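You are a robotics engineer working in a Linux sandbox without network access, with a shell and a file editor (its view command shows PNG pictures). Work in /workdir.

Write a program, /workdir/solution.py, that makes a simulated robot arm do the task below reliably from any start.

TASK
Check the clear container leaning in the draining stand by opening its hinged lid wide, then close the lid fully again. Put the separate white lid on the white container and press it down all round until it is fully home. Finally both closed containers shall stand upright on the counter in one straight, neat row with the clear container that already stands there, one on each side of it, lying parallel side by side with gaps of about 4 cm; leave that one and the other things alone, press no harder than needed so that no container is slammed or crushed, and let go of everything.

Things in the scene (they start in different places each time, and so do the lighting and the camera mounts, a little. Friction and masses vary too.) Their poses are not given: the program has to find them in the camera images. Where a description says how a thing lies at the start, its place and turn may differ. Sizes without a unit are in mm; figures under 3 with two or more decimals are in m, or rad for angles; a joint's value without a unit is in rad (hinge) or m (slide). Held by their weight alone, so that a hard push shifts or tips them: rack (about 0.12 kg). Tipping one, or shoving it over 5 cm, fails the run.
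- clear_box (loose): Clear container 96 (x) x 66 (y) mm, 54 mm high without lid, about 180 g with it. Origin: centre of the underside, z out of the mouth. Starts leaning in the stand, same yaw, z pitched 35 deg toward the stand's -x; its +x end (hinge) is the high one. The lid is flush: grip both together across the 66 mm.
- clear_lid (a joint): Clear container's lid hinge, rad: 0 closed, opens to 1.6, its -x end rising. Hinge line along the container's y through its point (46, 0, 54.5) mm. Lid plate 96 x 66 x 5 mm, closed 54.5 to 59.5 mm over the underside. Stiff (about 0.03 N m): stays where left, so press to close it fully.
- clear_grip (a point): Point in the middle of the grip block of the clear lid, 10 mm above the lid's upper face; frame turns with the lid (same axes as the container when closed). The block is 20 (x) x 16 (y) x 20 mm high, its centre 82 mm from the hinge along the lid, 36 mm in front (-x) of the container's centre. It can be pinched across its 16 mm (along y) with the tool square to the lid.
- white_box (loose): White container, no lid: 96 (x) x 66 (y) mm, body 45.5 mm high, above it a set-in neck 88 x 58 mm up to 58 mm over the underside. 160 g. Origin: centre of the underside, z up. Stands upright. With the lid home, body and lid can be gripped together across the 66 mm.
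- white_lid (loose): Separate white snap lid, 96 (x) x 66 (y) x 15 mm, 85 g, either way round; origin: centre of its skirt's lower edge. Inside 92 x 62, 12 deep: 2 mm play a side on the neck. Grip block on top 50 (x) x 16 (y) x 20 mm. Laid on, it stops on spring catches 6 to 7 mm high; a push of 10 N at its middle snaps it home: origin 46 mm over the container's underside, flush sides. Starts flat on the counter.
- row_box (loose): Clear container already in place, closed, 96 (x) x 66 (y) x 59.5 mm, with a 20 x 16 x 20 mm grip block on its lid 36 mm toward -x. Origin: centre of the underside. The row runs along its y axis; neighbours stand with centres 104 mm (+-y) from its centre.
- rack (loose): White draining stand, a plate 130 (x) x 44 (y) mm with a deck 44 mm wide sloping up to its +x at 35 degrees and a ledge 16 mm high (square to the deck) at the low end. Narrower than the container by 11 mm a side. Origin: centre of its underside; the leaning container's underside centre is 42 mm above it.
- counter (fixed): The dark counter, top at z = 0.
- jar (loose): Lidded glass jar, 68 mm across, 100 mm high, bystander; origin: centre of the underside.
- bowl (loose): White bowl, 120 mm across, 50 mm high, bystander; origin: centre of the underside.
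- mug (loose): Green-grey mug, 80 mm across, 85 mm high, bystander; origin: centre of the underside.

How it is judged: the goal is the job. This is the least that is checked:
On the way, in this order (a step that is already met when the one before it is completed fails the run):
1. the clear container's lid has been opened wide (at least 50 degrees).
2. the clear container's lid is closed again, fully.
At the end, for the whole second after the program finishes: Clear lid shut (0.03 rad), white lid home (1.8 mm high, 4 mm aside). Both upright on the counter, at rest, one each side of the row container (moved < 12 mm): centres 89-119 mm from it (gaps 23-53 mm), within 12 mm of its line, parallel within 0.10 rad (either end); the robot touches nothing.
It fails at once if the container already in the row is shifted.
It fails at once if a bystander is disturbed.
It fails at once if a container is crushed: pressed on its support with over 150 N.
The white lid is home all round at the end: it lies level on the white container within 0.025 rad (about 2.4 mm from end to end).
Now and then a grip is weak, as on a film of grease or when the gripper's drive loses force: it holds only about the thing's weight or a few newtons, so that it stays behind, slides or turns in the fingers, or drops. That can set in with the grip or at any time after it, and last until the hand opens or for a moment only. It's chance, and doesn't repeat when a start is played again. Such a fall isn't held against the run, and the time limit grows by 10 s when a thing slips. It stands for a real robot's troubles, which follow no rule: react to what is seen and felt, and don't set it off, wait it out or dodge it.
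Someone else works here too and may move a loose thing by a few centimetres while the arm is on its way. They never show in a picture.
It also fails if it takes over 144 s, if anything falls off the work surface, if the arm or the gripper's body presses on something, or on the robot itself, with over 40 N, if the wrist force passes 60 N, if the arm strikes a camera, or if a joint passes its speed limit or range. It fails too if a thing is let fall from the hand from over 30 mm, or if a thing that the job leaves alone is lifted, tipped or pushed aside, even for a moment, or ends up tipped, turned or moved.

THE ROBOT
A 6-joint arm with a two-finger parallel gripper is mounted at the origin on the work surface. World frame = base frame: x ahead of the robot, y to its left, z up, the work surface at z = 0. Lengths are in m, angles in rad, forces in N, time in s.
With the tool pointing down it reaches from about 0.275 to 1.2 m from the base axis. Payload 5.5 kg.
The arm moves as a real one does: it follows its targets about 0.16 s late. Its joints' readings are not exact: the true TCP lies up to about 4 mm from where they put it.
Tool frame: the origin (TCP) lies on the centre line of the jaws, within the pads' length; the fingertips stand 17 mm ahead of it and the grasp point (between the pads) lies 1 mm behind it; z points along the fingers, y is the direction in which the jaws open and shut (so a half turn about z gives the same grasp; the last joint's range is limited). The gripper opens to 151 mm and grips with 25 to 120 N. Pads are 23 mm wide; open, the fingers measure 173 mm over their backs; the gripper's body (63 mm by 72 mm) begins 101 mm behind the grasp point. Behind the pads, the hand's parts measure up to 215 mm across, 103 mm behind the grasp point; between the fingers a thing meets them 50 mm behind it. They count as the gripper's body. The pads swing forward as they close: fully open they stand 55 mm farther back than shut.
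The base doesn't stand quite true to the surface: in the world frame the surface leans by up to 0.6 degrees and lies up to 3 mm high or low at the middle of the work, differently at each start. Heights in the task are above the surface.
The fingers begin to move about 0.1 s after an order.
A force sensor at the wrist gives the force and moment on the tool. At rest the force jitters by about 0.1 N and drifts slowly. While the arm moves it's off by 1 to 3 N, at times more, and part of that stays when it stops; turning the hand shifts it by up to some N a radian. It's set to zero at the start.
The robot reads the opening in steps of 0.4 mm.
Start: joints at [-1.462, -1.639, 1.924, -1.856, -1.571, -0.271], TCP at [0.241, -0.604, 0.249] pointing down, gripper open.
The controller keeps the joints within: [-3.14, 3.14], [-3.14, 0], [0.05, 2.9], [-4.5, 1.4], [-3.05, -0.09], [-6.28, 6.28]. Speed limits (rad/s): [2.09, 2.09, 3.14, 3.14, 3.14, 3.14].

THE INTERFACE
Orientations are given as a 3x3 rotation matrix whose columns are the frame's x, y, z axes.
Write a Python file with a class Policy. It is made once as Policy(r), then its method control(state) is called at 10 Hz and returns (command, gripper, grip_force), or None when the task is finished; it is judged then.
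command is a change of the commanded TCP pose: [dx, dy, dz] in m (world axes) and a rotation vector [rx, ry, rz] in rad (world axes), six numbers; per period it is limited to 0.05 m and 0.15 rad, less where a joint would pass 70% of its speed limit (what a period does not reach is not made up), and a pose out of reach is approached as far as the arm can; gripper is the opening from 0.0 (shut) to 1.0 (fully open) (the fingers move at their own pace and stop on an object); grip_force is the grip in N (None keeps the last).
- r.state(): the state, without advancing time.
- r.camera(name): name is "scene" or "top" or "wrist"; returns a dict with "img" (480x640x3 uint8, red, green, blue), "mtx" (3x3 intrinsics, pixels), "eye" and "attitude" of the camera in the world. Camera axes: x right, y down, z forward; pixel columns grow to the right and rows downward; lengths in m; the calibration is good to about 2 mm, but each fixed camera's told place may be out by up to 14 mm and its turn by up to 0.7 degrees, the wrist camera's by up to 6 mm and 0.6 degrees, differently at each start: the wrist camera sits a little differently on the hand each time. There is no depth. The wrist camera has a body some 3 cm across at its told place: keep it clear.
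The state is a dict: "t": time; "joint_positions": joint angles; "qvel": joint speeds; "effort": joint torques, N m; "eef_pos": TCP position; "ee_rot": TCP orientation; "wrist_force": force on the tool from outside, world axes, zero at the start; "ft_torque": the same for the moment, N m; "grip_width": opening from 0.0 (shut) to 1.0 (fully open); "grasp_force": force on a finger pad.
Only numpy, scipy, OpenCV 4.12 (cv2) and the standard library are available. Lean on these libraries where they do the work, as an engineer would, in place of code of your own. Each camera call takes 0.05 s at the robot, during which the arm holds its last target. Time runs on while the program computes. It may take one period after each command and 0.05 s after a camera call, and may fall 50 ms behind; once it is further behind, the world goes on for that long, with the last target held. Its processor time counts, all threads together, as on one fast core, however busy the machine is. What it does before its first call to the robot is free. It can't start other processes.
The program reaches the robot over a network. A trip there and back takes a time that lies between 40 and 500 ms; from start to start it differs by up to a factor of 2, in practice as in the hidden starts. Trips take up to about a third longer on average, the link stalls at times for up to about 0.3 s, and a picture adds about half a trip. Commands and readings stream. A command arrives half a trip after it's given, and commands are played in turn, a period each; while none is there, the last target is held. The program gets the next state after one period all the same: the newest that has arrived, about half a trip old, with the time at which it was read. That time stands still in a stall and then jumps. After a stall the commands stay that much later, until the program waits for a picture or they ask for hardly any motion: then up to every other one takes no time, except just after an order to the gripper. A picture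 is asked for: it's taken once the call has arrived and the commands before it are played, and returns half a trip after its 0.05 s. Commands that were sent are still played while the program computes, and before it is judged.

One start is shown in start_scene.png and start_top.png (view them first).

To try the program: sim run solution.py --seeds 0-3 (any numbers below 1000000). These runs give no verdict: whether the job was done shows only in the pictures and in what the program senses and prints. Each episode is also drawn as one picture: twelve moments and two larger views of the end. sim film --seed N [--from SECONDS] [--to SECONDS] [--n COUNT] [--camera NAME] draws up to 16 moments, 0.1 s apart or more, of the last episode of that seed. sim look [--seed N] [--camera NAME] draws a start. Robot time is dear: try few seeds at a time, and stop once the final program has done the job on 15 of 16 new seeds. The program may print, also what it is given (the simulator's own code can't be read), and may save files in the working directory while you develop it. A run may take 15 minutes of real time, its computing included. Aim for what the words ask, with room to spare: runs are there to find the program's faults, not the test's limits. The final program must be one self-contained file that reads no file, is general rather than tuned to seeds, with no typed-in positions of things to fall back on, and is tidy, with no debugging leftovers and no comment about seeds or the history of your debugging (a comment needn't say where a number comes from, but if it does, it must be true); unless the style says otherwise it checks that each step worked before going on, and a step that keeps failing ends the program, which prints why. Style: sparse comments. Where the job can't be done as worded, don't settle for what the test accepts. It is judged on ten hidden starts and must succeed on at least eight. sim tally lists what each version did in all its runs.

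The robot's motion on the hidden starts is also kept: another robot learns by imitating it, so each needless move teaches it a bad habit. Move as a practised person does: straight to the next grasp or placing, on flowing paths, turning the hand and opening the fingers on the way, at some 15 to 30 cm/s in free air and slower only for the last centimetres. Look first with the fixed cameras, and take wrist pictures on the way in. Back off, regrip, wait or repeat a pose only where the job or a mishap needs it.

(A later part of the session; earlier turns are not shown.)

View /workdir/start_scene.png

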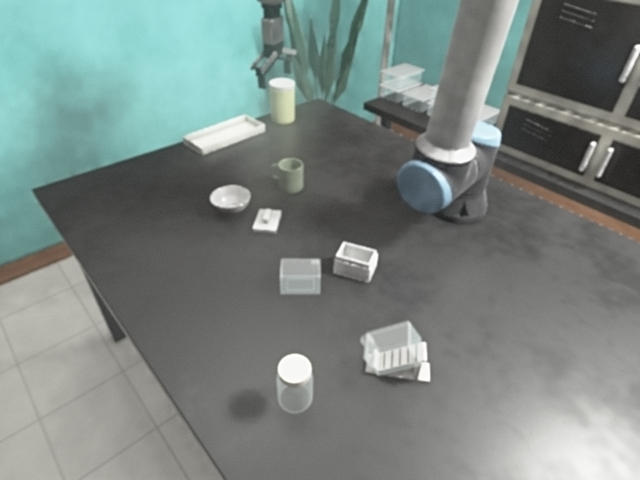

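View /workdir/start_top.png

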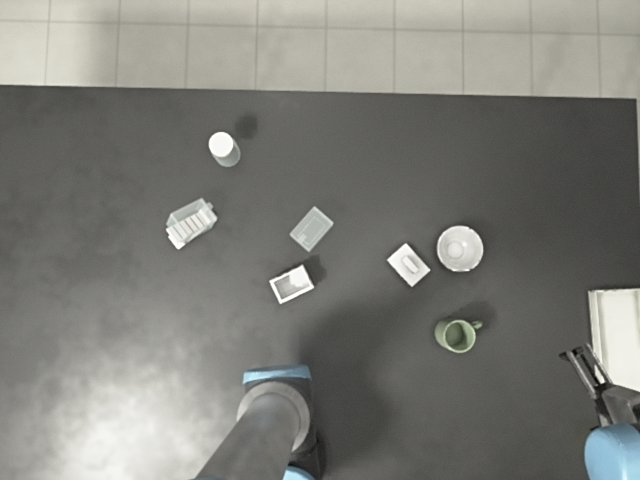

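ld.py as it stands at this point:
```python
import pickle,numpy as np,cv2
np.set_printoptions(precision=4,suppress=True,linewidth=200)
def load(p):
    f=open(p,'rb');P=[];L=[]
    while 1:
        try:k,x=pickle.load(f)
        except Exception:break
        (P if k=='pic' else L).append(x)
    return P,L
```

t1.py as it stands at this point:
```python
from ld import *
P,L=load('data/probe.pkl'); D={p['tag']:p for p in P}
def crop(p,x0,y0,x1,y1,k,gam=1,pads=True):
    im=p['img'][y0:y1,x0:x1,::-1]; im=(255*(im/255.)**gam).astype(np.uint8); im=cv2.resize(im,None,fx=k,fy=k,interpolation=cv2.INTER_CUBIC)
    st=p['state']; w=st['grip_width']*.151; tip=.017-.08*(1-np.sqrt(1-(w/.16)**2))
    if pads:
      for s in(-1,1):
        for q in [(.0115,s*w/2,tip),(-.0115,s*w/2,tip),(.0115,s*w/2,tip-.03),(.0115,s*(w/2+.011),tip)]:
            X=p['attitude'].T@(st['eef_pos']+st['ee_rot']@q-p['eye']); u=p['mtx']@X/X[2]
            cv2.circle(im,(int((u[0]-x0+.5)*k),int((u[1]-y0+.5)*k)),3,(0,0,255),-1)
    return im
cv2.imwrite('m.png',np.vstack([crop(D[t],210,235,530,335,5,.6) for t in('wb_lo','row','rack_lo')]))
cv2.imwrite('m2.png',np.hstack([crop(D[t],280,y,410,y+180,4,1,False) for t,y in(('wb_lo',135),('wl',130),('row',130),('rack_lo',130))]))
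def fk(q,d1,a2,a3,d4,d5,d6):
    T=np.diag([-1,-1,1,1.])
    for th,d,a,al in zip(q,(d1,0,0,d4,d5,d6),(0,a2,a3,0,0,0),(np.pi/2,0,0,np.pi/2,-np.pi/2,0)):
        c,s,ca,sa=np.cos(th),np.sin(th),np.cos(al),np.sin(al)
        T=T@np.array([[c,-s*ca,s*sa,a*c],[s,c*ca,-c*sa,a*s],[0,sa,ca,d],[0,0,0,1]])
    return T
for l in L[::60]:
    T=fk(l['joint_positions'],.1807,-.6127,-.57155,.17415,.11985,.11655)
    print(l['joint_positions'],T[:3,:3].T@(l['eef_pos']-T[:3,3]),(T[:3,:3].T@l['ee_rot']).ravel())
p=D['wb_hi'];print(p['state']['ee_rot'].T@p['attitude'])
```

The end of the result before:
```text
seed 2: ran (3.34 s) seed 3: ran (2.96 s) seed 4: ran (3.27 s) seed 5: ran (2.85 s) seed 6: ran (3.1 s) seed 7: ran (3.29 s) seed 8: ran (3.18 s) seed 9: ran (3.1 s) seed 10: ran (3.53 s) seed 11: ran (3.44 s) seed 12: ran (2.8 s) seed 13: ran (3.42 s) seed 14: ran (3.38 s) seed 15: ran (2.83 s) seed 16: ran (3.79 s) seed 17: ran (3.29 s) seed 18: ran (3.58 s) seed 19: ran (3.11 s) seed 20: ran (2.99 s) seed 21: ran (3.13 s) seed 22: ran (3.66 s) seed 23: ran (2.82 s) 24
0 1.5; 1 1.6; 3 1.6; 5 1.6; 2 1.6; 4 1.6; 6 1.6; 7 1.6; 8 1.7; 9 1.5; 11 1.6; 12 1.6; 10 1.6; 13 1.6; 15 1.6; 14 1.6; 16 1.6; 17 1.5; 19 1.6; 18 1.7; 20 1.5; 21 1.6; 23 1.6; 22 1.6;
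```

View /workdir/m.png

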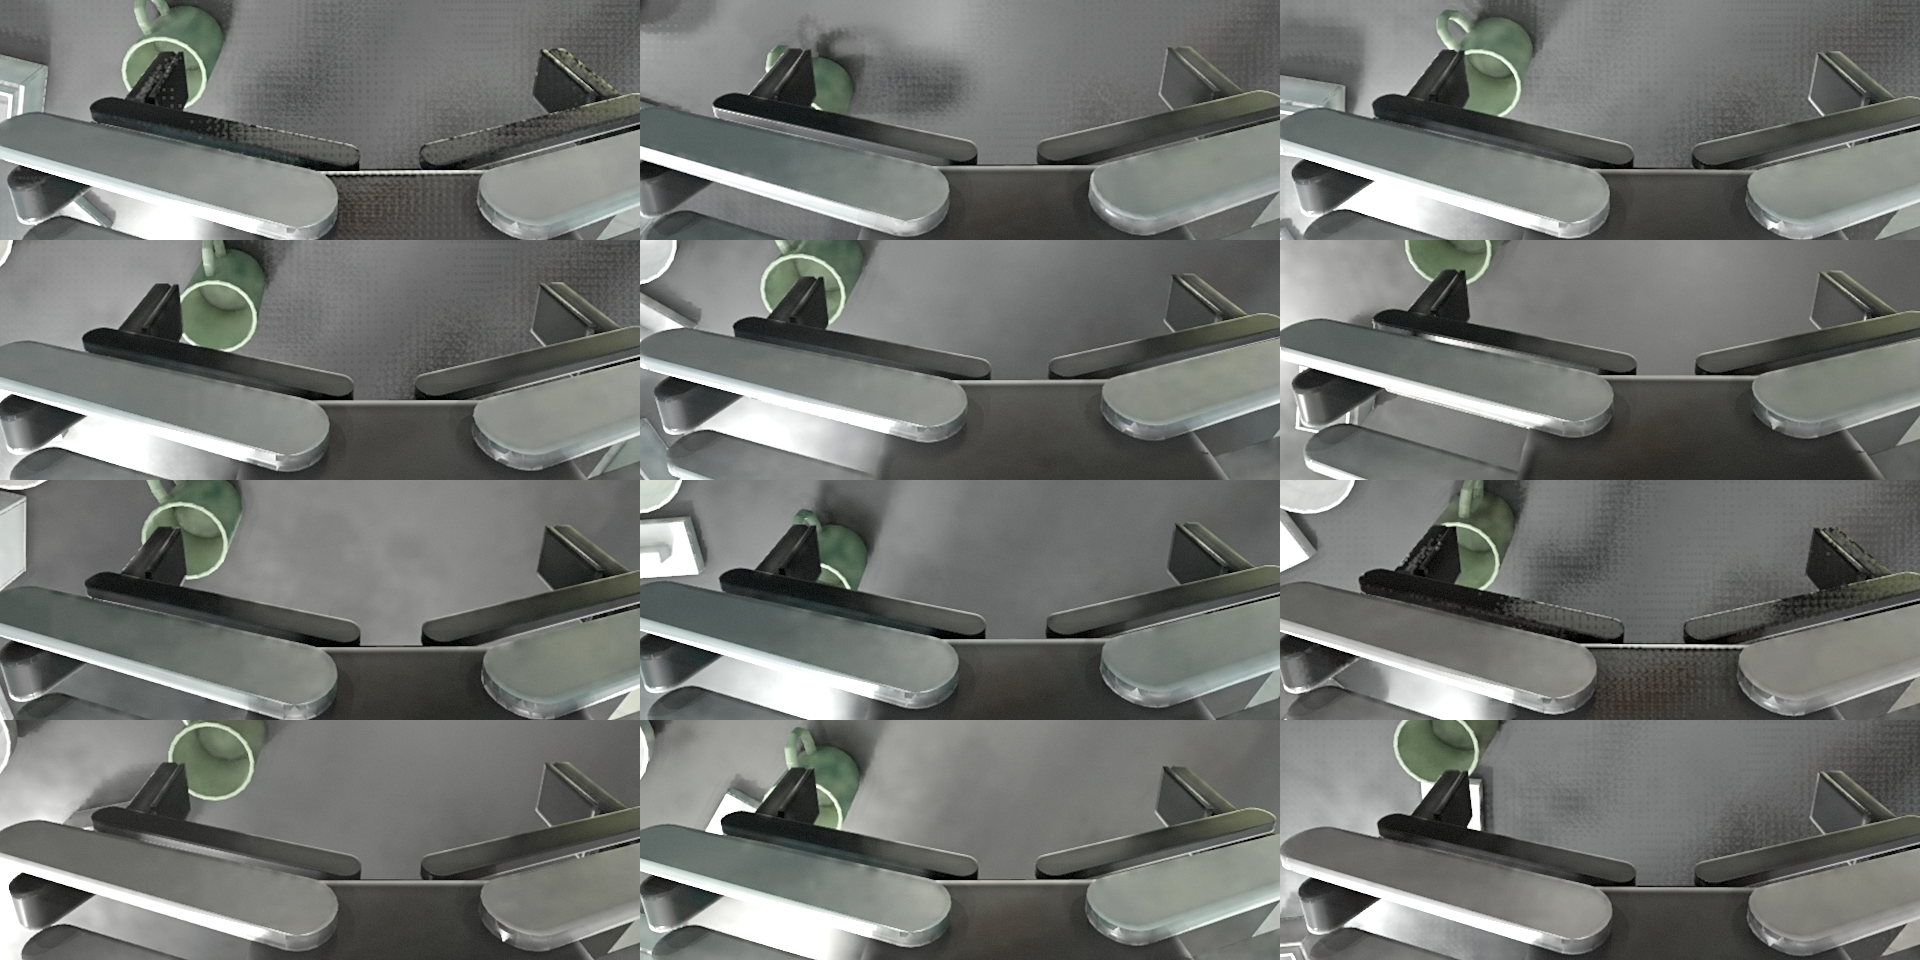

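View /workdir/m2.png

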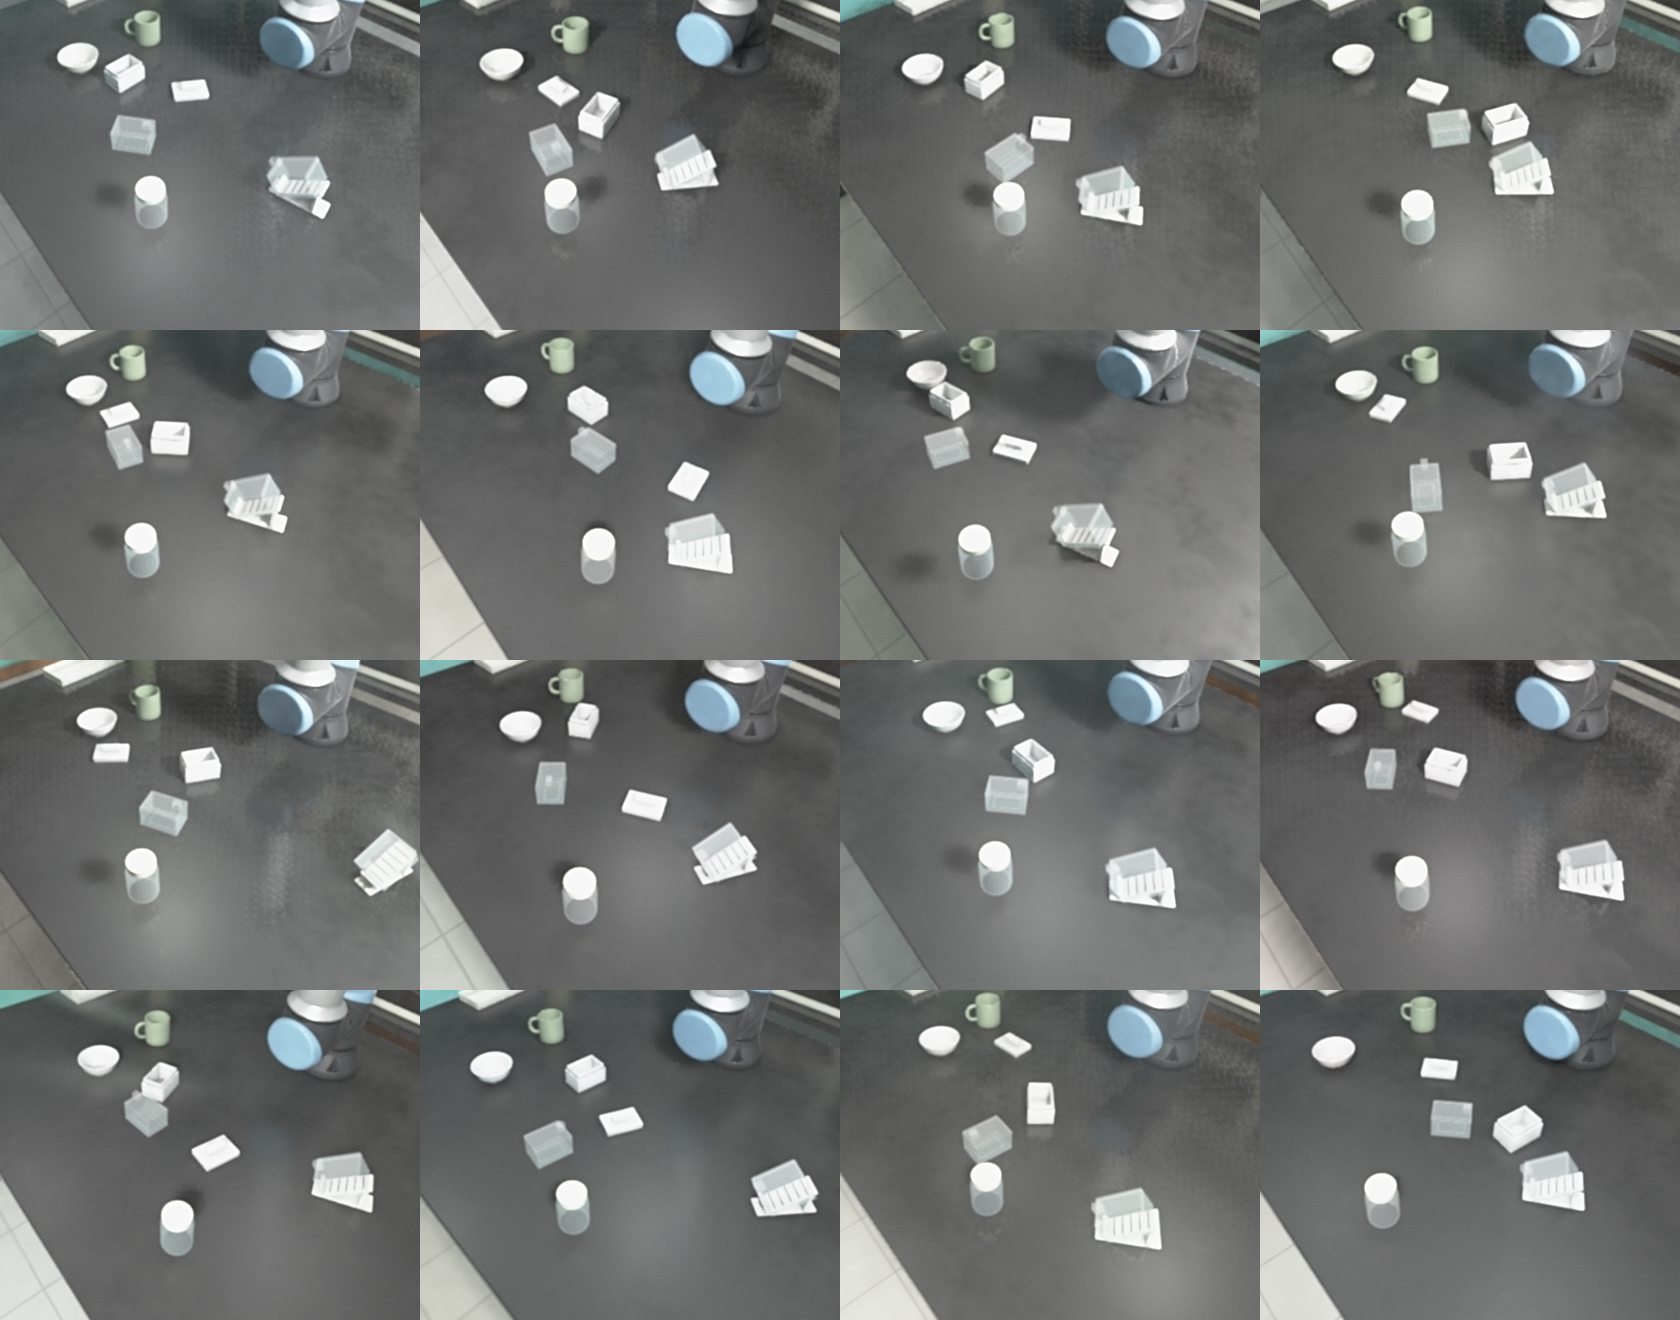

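```bash
cd /workdir; cat > p1_vision.py <<'E'
"""Check the clear container, lid the white one, and stand both in a row with the third.

Poses are 4x4 matrices in metres. Things are found by fitting their edges to pictures: roughly with
the fixed cameras, then exactly with the wrist camera, whose mount is calibrated on the finger pads.
"""
import itertools
from collections import namedtuple

import cv2
import numpy as np
from scipy import ndimage
from scipy.optimize import least_squares, linear_sum_assignment
from scipy.spatial.transform import Rotation

cv2.setNumThreads(1)
MM = 1e-3
inv, norm = np.linalg.inv, np.linalg.norm


# ---------------------------------------------------------------- geometry

def frame(rot, pos):
    pose = np.eye(4)
    pose[:3, :3], pose[:3, 3] = rot, pos
    return pose


def shift(x=0.0, y=0.0, z=0.0):
    return frame(np.eye(3), (x, y, z))


def turn(axis, angle):
    return frame(Rotation.from_euler(axis, angle).as_matrix(), 0)


def twist(v):
    """Pose of a translation v[:3] and a rotation vector v[3:]."""
    return frame(cv2.Rodrigues(np.asarray(v[3:], float))[0], v[:3])


def rotvec(pose):
    return Rotation.from_matrix(pose[:3, :3]).as_rotvec()


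def apply(pose, points):
    return points @ np.swapaxes(pose[..., :3, :3], -1, -2) + pose[..., None, :3, 3]


def yaw_of(pose):
    return np.arctan2(-pose[0, 1], pose[1, 1])


def tilt_of(pose):
    return np.arccos(np.clip(pose[2, 2], -1, 1))


def wrap(angle, period=2 * np.pi):
    return (angle + period / 2) % period - period / 2


def upright(pose):
    return shift(*pose[:3, 3]) @ turn("z", yaw_of(pose))


def span(half, step):
    n = int(round(half / step))
    return np.arange(-n, n + 1) * step


def offsets(xs, ys, zs):
    """Stack of translations on a grid."""
    grid = np.stack(np.meshgrid(xs, ys, zs), -1).reshape(-1, 3)
    poses = np.tile(np.eye(4), (len(grid), 1, 1))
    poses[:, :3, 3] = grid
    return poses


# ---------------------------------------------------------------- shapes

# Edge samples: place, tangent, direction toward the darker side, and the weight of a contrast
# with the opposite sign.
Edges = namedtuple("Edges", "point tangent dark reverse")
SAMPLE = 3 * MM


def join(edges):
    return Edges(*map(np.concatenate, zip(*edges)))


def pick(edges, keep):
    return Edges(*(a[keep] for a in edges))


def line(a, b, dark, reverse=0.3, step=SAMPLE):
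    a, b = np.array(a, float), np.array(b, float)
    n = max(int(norm(b - a) / step), 2)
    point = a + np.outer((np.arange(n) + 1) / (n + 1), b - a)
    return Edges(point, np.tile((b - a) / norm(b - a), (n, 1)), np.tile(np.array(dark, float), (n, 1)),
                 np.full(n, reverse))


def mark(a, b, dark, **options):
    """An edge between two points given in mm."""
    return line(np.multiply(a, MM), np.multiply(b, MM), dark, **options)


def ring(radius, height, outward=1):
    angle = np.linspace(0, 2 * np.pi, 48, endpoint=False)
    out = np.c_[np.cos(angle), np.sin(angle), 0 * angle]
    return Edges((out * radius + (0, 0, height)) * MM, np.cross((0, 0, 1), out), out * outward, np.full(48, 0.3))


class Block:
    """A cuboid, given by its extents in mm."""

    def __init__(self, xs, ys, zs, pose=np.eye(4), opaque=True):
        self.limits = np.array([xs, ys, zs], float).T * MM
        self.pose, self.opaque = pose, opaque
        self.corners = apply(pose, np.array(list(itertools.product(*self.limits.T))))
        edges, faces = [], []
        for i, (j, k) in enumerate(((1, 2), (0, 2), (0, 1))):
            for sj, sk in itertools.product((0, 1), repeat=2):
                ends = self.limits.copy()
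                ends[:, j], ends[:, k] = self.limits[sj, j], self.limits[sk, k]
                normals = np.array([pose[:3, j] * (2 * sj - 1), pose[:3, k] * (2 * sk - 1)])
                edges.append(line(*apply(pose, ends), normals.sum(0)))
                faces.append(np.tile(normals, (len(edges[-1].point), 1, 1)))
        self.edges, self.faces = join(edges), np.concatenate(faces)

    def outline(self, eye):
        """The silhouette, and on opaque blocks also the whole rim of the bright top face."""
        seen = np.einsum("nfk,nk->nf", self.faces, eye - self.edges.point) > 0
        rim = seen.all(1) & (self.faces[:, 1] @ self.pose[:3, 2] > 0.5) & self.opaque
        dark = np.where(rim[:, None], self.faces[:, 0] - self.faces[:, 1], self.edges.dark)
        return pick(self.edges._replace(dark=dark), (seen[:, 0] != seen[:, 1]) | rim)

    def entry(self, eye, points):
        """Where the rays from the eye enter the block: 1 at the points, inf for a miss."""
        local = inv(self.pose)
        eye = apply(local, eye[None])
        t = (self.limits[:, None] - eye) / (apply(local, points) - eye + 1e-12)
        near, far = t.min(0).max(1), t.max(0).min(1)
        return np.where(near < far, near, np.inf)

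    def distance(self, points):
        local = apply(inv(self.pose), points)
        return norm(local - np.clip(local, *self.limits), axis=1)


class Shape:
    """Blocks, further visible edges, and for round things (radius, height) in mm."""

    def __init__(self, blocks=(), marks=(), cylinder=None):
        self.blocks, self.marks, self.cylinder = blocks, marks, cylinder
        self.corners = np.concatenate([b.corners for b in blocks] + [m.point for m in marks[:1]])

    def edges(self, eye):
        """Edges that stand out when seen from the eye."""
        found = []
        for owner, edges in [(b, b.outline(eye)) for b in self.blocks] + [(None, m) for m in self.marks]:
            keep = np.ones(len(edges.point), bool)
            for other in self.blocks:
                if other is not owner and (owner or other.opaque):
                    entry = other.entry(eye, edges.point + edges.dark * (MM if owner else 0))
                    if not owner or owner.opaque and not other.opaque:
                        keep &= (entry > 0.99) | (not other.opaque)
                    else:
                        keep &= np.isinf(entry)
            found.append(pick(edges, keep))
        return join(found)

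    def distance(self, points):
        gaps = [b.distance(points) for b in self.blocks]
        if self.cylinder:
            radius, height = np.multiply(self.cylinder, MM)
            gaps.append(np.hypot(np.maximum(norm(points[:, :2], axis=1) - radius, 0),
                                 np.maximum(points[:, 2] - height, 0)))
        return np.min(gaps, 0)


LONG, WIDE = (-48, 48), (-33, 33)
HINGE = shift(46 * MM, 0, 54.5 * MM)
LEAN = shift(z=42 * MM) @ turn("y", -np.radians(35))


def swung(angle):
    """Motion of the clear lid in its container's frame."""
    return HINGE @ turn("y", angle) @ inv(HINGE)


def clear_blocks(pose=np.eye(4)):
    return [Block(LONG, WIDE, (0, 59.5), pose, False), Block((-46, -26), (-8, 8), (59.5, 79.5), pose, False)]


def white_lid_blocks(z=0):
    return [Block(LONG, WIDE, (z, z + 15)), Block((-25, 25), (-8, 8), (z + 15, z + 35))]


def white_mouth(x=41, y=26, z=58):
    return [mark((-x, s * y, z), (x, s * y, z), (0, -s, 0)) for s in (-1, 1)] + \
           [mark((s * x, -y, z), (s * x, y, z), (-s, 0, 0)) for s in (-1, 1)]


def deck_slots():
    slots = [mark((x + s * 1.5, -19, 0), (x + s * 1.5, 19, 0), (-s, 0, 0), reverse=0.0)
             for x in (-38, -19, 0, 19, 38) for s in (-1, 1)]
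    return [Edges(apply(LEAN, e.point), e.tangent, e.dark @ LEAN[:3, :3].T, e.reverse) for e in slots]


CLEAR = Shape(clear_blocks())
WHITE_BOX = Shape([Block(LONG, WIDE, (0, 45.5)), Block((-44, 44), (-29, 29), (45.5, 58))], white_mouth())
WHITE_LID = Shape(white_lid_blocks())
WHITE_SHUT = Shape([Block(LONG, WIDE, (0, 61)), white_lid_blocks(46)[1]])
RACK_BLOCKS = [Block((-65, 65), (-22, 22), (0, 4)), Block((-52, 48), (-22, 22), (-4, 0), LEAN)]
RACK = Shape(RACK_BLOCKS, deck_slots())
FULL_RACK = Shape(RACK_BLOCKS + clear_blocks(LEAN), deck_slots())
JAR = Shape(marks=[ring(34, 100)], cylinder=(35, 100))
BOWL = Shape(marks=[ring(60, 50)], cylinder=(60, 50))
MUG = Shape([Block((42, 68), (-4, 4), (60, 70))], [ring(40, 85), ring(36, 85, -1)], (40, 85))


# ---------------------------------------------------------------- the hand

OPENING = 151 * MM
LINK = 80 * MM


def fingertip(width):
    """How far the fingertips stand ahead of the TCP at this opening."""
    return 17 * MM - LINK + np.sqrt(LINK ** 2 - (width / 2) ** 2)


def pad_edges(width):
    tip, edges = fingertip(width) / MM, []
    for s in (-1, 1):
        y, back = s * width / 2 / MM, s * (width / 2 / MM + 10.5)
        edges += [mark((11.5, y + s * 4, tip), (11.5, back - s, tip), (-1, 0, 0), reverse=0.6, step=0.7 * MM),
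                  mark((11.5, back, tip - 2), (11.5, back, tip - 28), (0, -s, 0), reverse=0.6, step=2 * MM)]
        if width > 12 * MM:
            edges.append(mark((11.5, y, tip), (-11.5, y, tip), (0, s, 0), reverse=0.6, step=1.5 * MM))
        if width > 60 * MM and s > 0:
            edges.append(mark((-11.5, y, tip), (-11.5, y, tip - 20), (1, 1, 0), reverse=0.6, step=2 * MM))
    return join(edges)


def hand_parts(width):
    """Corners, in the tool frame, of convex pieces that enclose the fingers, their links and the body."""
    y, tip = width / 2 / MM, fingertip(width) / MM
    parts = [list(itertools.product((-32, 32), (-40, 40), (-102, -130)))]
    for s in (-1, 1):
        finger = list(itertools.product((-12, 12), (s * y, s * (y + 11)), (tip, tip - 40)))
        knuckle = list(itertools.product((-21, 21), (s * (y + 2), s * (y + 36)), (tip - 42, tip - 62)))
        pivot = list(itertools.product((-21, 21), (s * 4, s * 36), (-104,)))
        parts += [finger, knuckle + pivot]
    return [np.array(p) * MM for p in parts]


# ---------------------------------------------------------------- vision

Fit = namedtuple("Fit", "pose quality")
BINS = 16


class View:
    """A picture with its camera's pose."""

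    def __init__(self, shot):
        self.image, self.mtx = shot["img"], shot["mtx"]
        self.pose = frame(shot["attitude"], shot["eye"])
        self.gray = cv2.GaussianBlur(cv2.cvtColor(self.image, cv2.COLOR_RGB2GRAY).astype(np.float32), (0, 0), 0.8)
        self.slope = np.dstack([cv2.Sobel(self.gray, cv2.CV_32F, *d, scale=1 / 8) for d in ((1, 0), (0, 1))])
        self.free = np.ones(self.gray.shape, np.uint8)
        self.maps = {}

    def project(self, points):
        q = (points - self.pose[:3, 3]) @ (self.pose[:3, :3] @ self.mtx.T)
        return q[..., :2] / np.maximum(q[..., 2:], 1e-3)

    def on_plane(self, pixel, z):
        ray = self.pose[:3, :3] @ inv(self.mtx) @ (*pixel, 1)
        return self.pose[:3, 3] + ray * (z - self.pose[2, 3]) / ray[2]

    def hide(self, points):
        hull = cv2.convexHull(self.project(points).round().astype(np.int32))
        cv2.fillConvexPoly(self.free, hull, 0)
        cv2.polylines(self.free, [hull], True, 0, 7)

    def shows(self, uv):
        u, v = np.moveaxis(uv.round().astype(int), -1, 0)
        inside = (u > 2) & (u < 637) & (v > 2) & (v < 477)
        return inside & (self.free[v.clip(0, 479), u.clip(0, 639)] > 0)

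    def edges(self, shape, pose):
        return shape.edges(apply(inv(pose), self.pose[None, :3, 3])[0])

    def trace(self, edges, pose):
        """Pixels of the edge samples, and unit normals toward their darker side."""
        uv, along, dark = (self.project(apply(pose, edges.point + d * 1e-4)) for d in (0, edges.tangent, edges.dark))
        normal = (along - uv)[:, ::-1] * (1, -1)
        normal *= np.where(((dark - uv) * normal).sum(1) < 0, -1, 1)[:, None]
        return uv, normal / (norm(normal, axis=1, keepdims=True) + 1e-12)

    def edge_maps(self, reach):
        """Per direction of darkening, how clear an edge lies within reach of each pixel (half size)."""
        if reach not in self.maps:
            gx, gy = cv2.split(cv2.resize(self.slope, (320, 240), interpolation=cv2.INTER_AREA))
            kernel = cv2.getStructuringElement(cv2.MORPH_ELLIPSE, (2 * reach + 1,) * 2)
            maps = []
            for angle in np.arange(BINS) * 2 * np.pi / BINS:
                c, s = float(np.cos(angle)), float(np.sin(angle))
                e = np.maximum(-(gx * c + gy * s) - 1.5 * np.abs(gy * c - gx * s) - 0.7, 0)
                e = cv2.GaussianBlur(cv2.dilate(e / (e + 2.5), kernel), (0, 0), 0.5 + reach / 2)
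                maps.append(e)
            self.maps[reach] = np.array(maps)
        return self.maps[reach]

    def score(self, shape, centre, moves, reach):
        """Edge evidence for the shape at centre, displaced by each of the moves (world frame)."""
        edges = self.edges(shape, centre)
        edges = pick(edges, slice(None, None, max(len(edges.point) // 70, 1)))
        _, normal = self.trace(edges, centre)
        k = np.round(np.arctan2(normal[:, 1], normal[:, 0]) * BINS / (2 * np.pi)).astype(int) % BINS
        uv = self.project(apply(centre, edges.point) + moves[:, None])
        u, v = (uv[..., 0] / 2).astype(int).clip(0, 319), (uv[..., 1] / 2).astype(int).clip(0, 239)
        maps = self.edge_maps(reach)
        value = np.maximum(maps[k, v, u], maps[(k + BINS // 2) % BINS, v, u] * edges.reverse)
        return np.where(self.shows(uv), value, 0.25).mean(1)

    def search(self, shape, centres, moves, reach, count=3):
        """The most promising distinct poses."""
        scores = np.array([self.score(shape, c, moves, reach) for c in centres])
        best = []
        for flat in np.argsort(-scores, axis=None)[:60]:
            i, j = divmod(flat, len(moves))
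            pose = shift(*moves[j]) @ centres[i]
            if all(np.abs(apply(pose, shape.corners) - apply(b, shape.corners)).max() > 9 * MM for b in best):
                best.append(pose)
                if len(best) == count:
                    break
        return best

    def match(self, edges, pose, reach):
        """For each sample the image edge within reach along its normal: pixel, normal and confidence."""
        uv, normal = self.trace(edges, pose)
        steps = span(reach + 0.5, 0.5)
        taps = (uv[:, None, None] + normal[:, None, None] * steps[:, None, None]
                + (normal[:, ::-1] * (1, -1))[:, None, None] * np.array([[-1.5], [0], [1.5]])).astype(np.float32)
        slope = cv2.remap(self.slope, taps.reshape(len(uv), -1, 2), None, cv2.INTER_LINEAR)
        drop = -np.einsum("nstk,nk->ns", slope.reshape(taps.shape), normal) / 3
        drop = np.maximum(drop, -drop * edges.reverse[:, None])
        peak = (drop[:, 1:-1] >= drop[:, :-2]) & (drop[:, 1:-1] > drop[:, 2:])
        merit = peak * np.sqrt(drop[:, 1:-1]) * np.exp(-(steps[1:-1] / reach) ** 2)
        rows, at = np.arange(len(uv)), merit.argmax(1) + 1
        a, b, c = drop[rows, at - 1], drop[rows, at], drop[rows, at + 1]
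        offset = steps[at] + np.clip(0.25 * (a - c) / np.minimum(a - 2 * b + c, -1e-6), -0.5, 0.5)
        strength = np.maximum(b - 0.6, 0) * peak[rows, at - 1] * self.shows(uv)
        return uv + normal * offset[:, None], normal, strength / (strength + 2)

    def refine(self, shape, pose, sigma, reaches=(6, 3, 2)):
        """Fit the pose; sigma is how far it may stray along and about its own axes."""
        x = np.zeros(6)
        for reach in reaches:
            edges = self.edges(shape, pose @ twist(x * sigma))
            target, normal, weight = self.match(edges, pose @ twist(x * sigma), reach)

            def error(x):
                return ((self.project(apply(pose @ twist(x * sigma), edges.point)) - target) * normal).sum(1)

            x = solve(error, x, weight, reach / 4)
        pose = pose @ twist(x * sigma)
        shown = self.shows(self.project(apply(pose, edges.point)))
        support = (weight * np.exp(-error(x * 0 + x) ** 2 / 2)).sum() if False else 0
        return Fit(pose, self.quality(edges, pose, shown))

    def quality(self, edges, pose, shown):
        target, _, weight = self.match(edges, pose, 2)
        miss = norm(self.project(apply(pose, edges.point)) - target, axis=1)
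        return (weight * np.exp(-miss ** 2 / 2)).sum() / max(shown.sum(), 0.6 * len(shown))

    def locate(self, shape, centres, moves, sigma, reach, count=3):
        reaches = (2 * reach + 2, 3, 2) if reach > 1 else (3, 2)
        fits = [self.refine(shape, p, sigma, reaches) for p in self.search(shape, centres, moves, reach, count)]
        return max(fits, key=lambda fit: fit.quality)


def solve(error, x, weight, scale):
    """Robust fit of pixel errors, with a unit prior on the parameters."""
    def residual(x):
        e = error(x) / scale
        return np.r_[np.sign(e) * np.sqrt(weight * np.log1p(e * e)), x]
    return least_squares(residual, x, method="lm", xtol=1e-3, ftol=1e-3, max_nfev=60).x


def plane_moves(half, step):
    return offsets(span(half, step), span(half, step), [0])[:, :3, 3]
E
cat > dv.py <<'E'
from ld import *
import time
def draw(view,items,box=None,k=3):
    im=cv2.resize(view.image[...,::-1],None,fx=k,fy=k,interpolation=cv2.INTER_CUBIC).copy()
    fr=cv2.resize(view.free,None,fx=k,fy=k,interpolation=cv2.INTER_NEAREST); im[fr==0,0]=np.minimum(im[fr==0,0].astype(int)+50,255)
    U=[]
    for e,pose in items:
        if not hasattr(e,'point'): e=view.edges(e,pose)
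        uv,_=view.trace(e,pose); U.append(uv)
        for u in uv: cv2.circle(im,tuple(((u+.5)*k-.5).round().astype(int).tolist()),1,(0,0,255),-1)
    if box is None: return im
    c=(U[0].min(0)+U[0].max(0))/2; x=int(np.clip(c[0]-box[0]/2,0,640-box[0])); y=int(np.clip(c[1]-box[1]/2,0,480-box[1]))
    return im[y*k:(y+box[1])*k,x*k:(x+box[0])*k]
def tile(I,n,f='m.png'):
    I=list(I)
    while len(I)%n: I.append(I[0]*0)
    cv2.imwrite(f,np.vstack([np.hstack(I[i:i+n]) for i in range(0,len(I),n)]))
E
cat > t2.py <<'E'
from dv import *
from p1_vision import *
P,L=load('data/probe.pkl'); D={p['tag']:p for p in P}
t=View(D['top'])
S=np.array([.03,.03,.004,.005,.005,.2])
I=[]
for tag,shape,px,y in (('wb_hi',WHITE_BOX,(410,256),0),('wb_lo',WHITE_BOX,(410,256),0),('wl',WHITE_LID,(345,299),0),('row',CLEAR,(323,206),0),('rack_hi',FULL_RACK,(177,277),np.pi),('rack_lo',FULL_RACK,(177,277),np.pi)):
    v=View(D[tag]); st=D[tag]['state']; tool=frame(st['ee_rot'],st['eef_pos'])
    v.pose=tool@shift(.0035,0,0)@inv(tool)@v.pose if 0 else tool@shift(.0035,0,0)@inv(tool)@v.pose
    for part in hand_parts(st['grip_width']*OPENING): v.hide(apply(tool,part))
    c=t.on_plane(px,.03); yaw=np.arctan2(tool[1,0],tool[0,0])+y
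    t0=time.process_time()
    f=v.locate(shape,[shift(c[0],c[1],0.002)@turn('z',yaw+a) for a in span(.3,.075)],plane_moves(.055,.005),S,2)
    print(tag,time.process_time()-t0,f.quality,f.pose[:3,3],rotvec(f.pose))
    I.append(draw(v,[(shape,f.pose)],(200,230)))
    if tag=='rack_lo':
        g=np.stack(np.meshgrid(np.arange(-80,80,.2),np.arange(-40,40,.2),[0]),-1)[:,:,0]*MM
        uv=v.project(apply(f.pose@LEAN,g.reshape(-1,3))).reshape(400,800,2).astype(np.float32)
        r=cv2.remap(v.gray,uv,None,cv2.INTER_CUBIC); pr=r[150:250].mean(0); d=np.gradient(pr)
        from scipy.signal import find_peaks
        print(find_peaks(-d,.7)[0]*.2-80,find_peaks(d,.7)[0]*.2-80)
tile(I,3)
tile([draw(v,[(pad_edges(st['grip_width']*OPENING),tool)],None,2)],1,'m2.png')
E
python3 t2.py
```

View /workdir/m.png

View /workdir/m2.png

```text
wb_hi 0.161552374 0.7615464847611673 [ 0.5354 -0.3048  0.0039] [ 0.0146 -0.0018  0.0907]
wb_lo 0.1283669249999999 0.7962132973143073 [ 0.5352 -0.3057  0.0027] [ 0.0154 -0.002   0.09  ]
wl 0.09842985199999998 0.8482428685080268 [ 0.425  -0.1395  0.0048] [-0.      0.0006 -0.5592]
row 0.09632018100000006 0.9006988289611497 [ 0.6635 -0.0818  0.0018] [ 0.01    0.0028 -0.8884]
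rack_hi 0.15790638400000012 0.5146559656293135 [ 0.4772  0.3074 -0.0059] [0.0047 0.0078 1.8293]
rack_lo 0.1678194770000001 0.46252166762291214 [ 0.4779  0.3037 -0.0018] [-0.0182 -0.0147  1.8041]
[-63.  -60.6 -57.4 -47.6 -38.8 -20.6 -12.2  -2.   17.   35.8  57.4] [-77.8 -77.2 -75.6 -53.8 -49.4 -44.6 -41.2 -35.6 -16.8  -8.2   2.   20.6  39.4  55.2]
```

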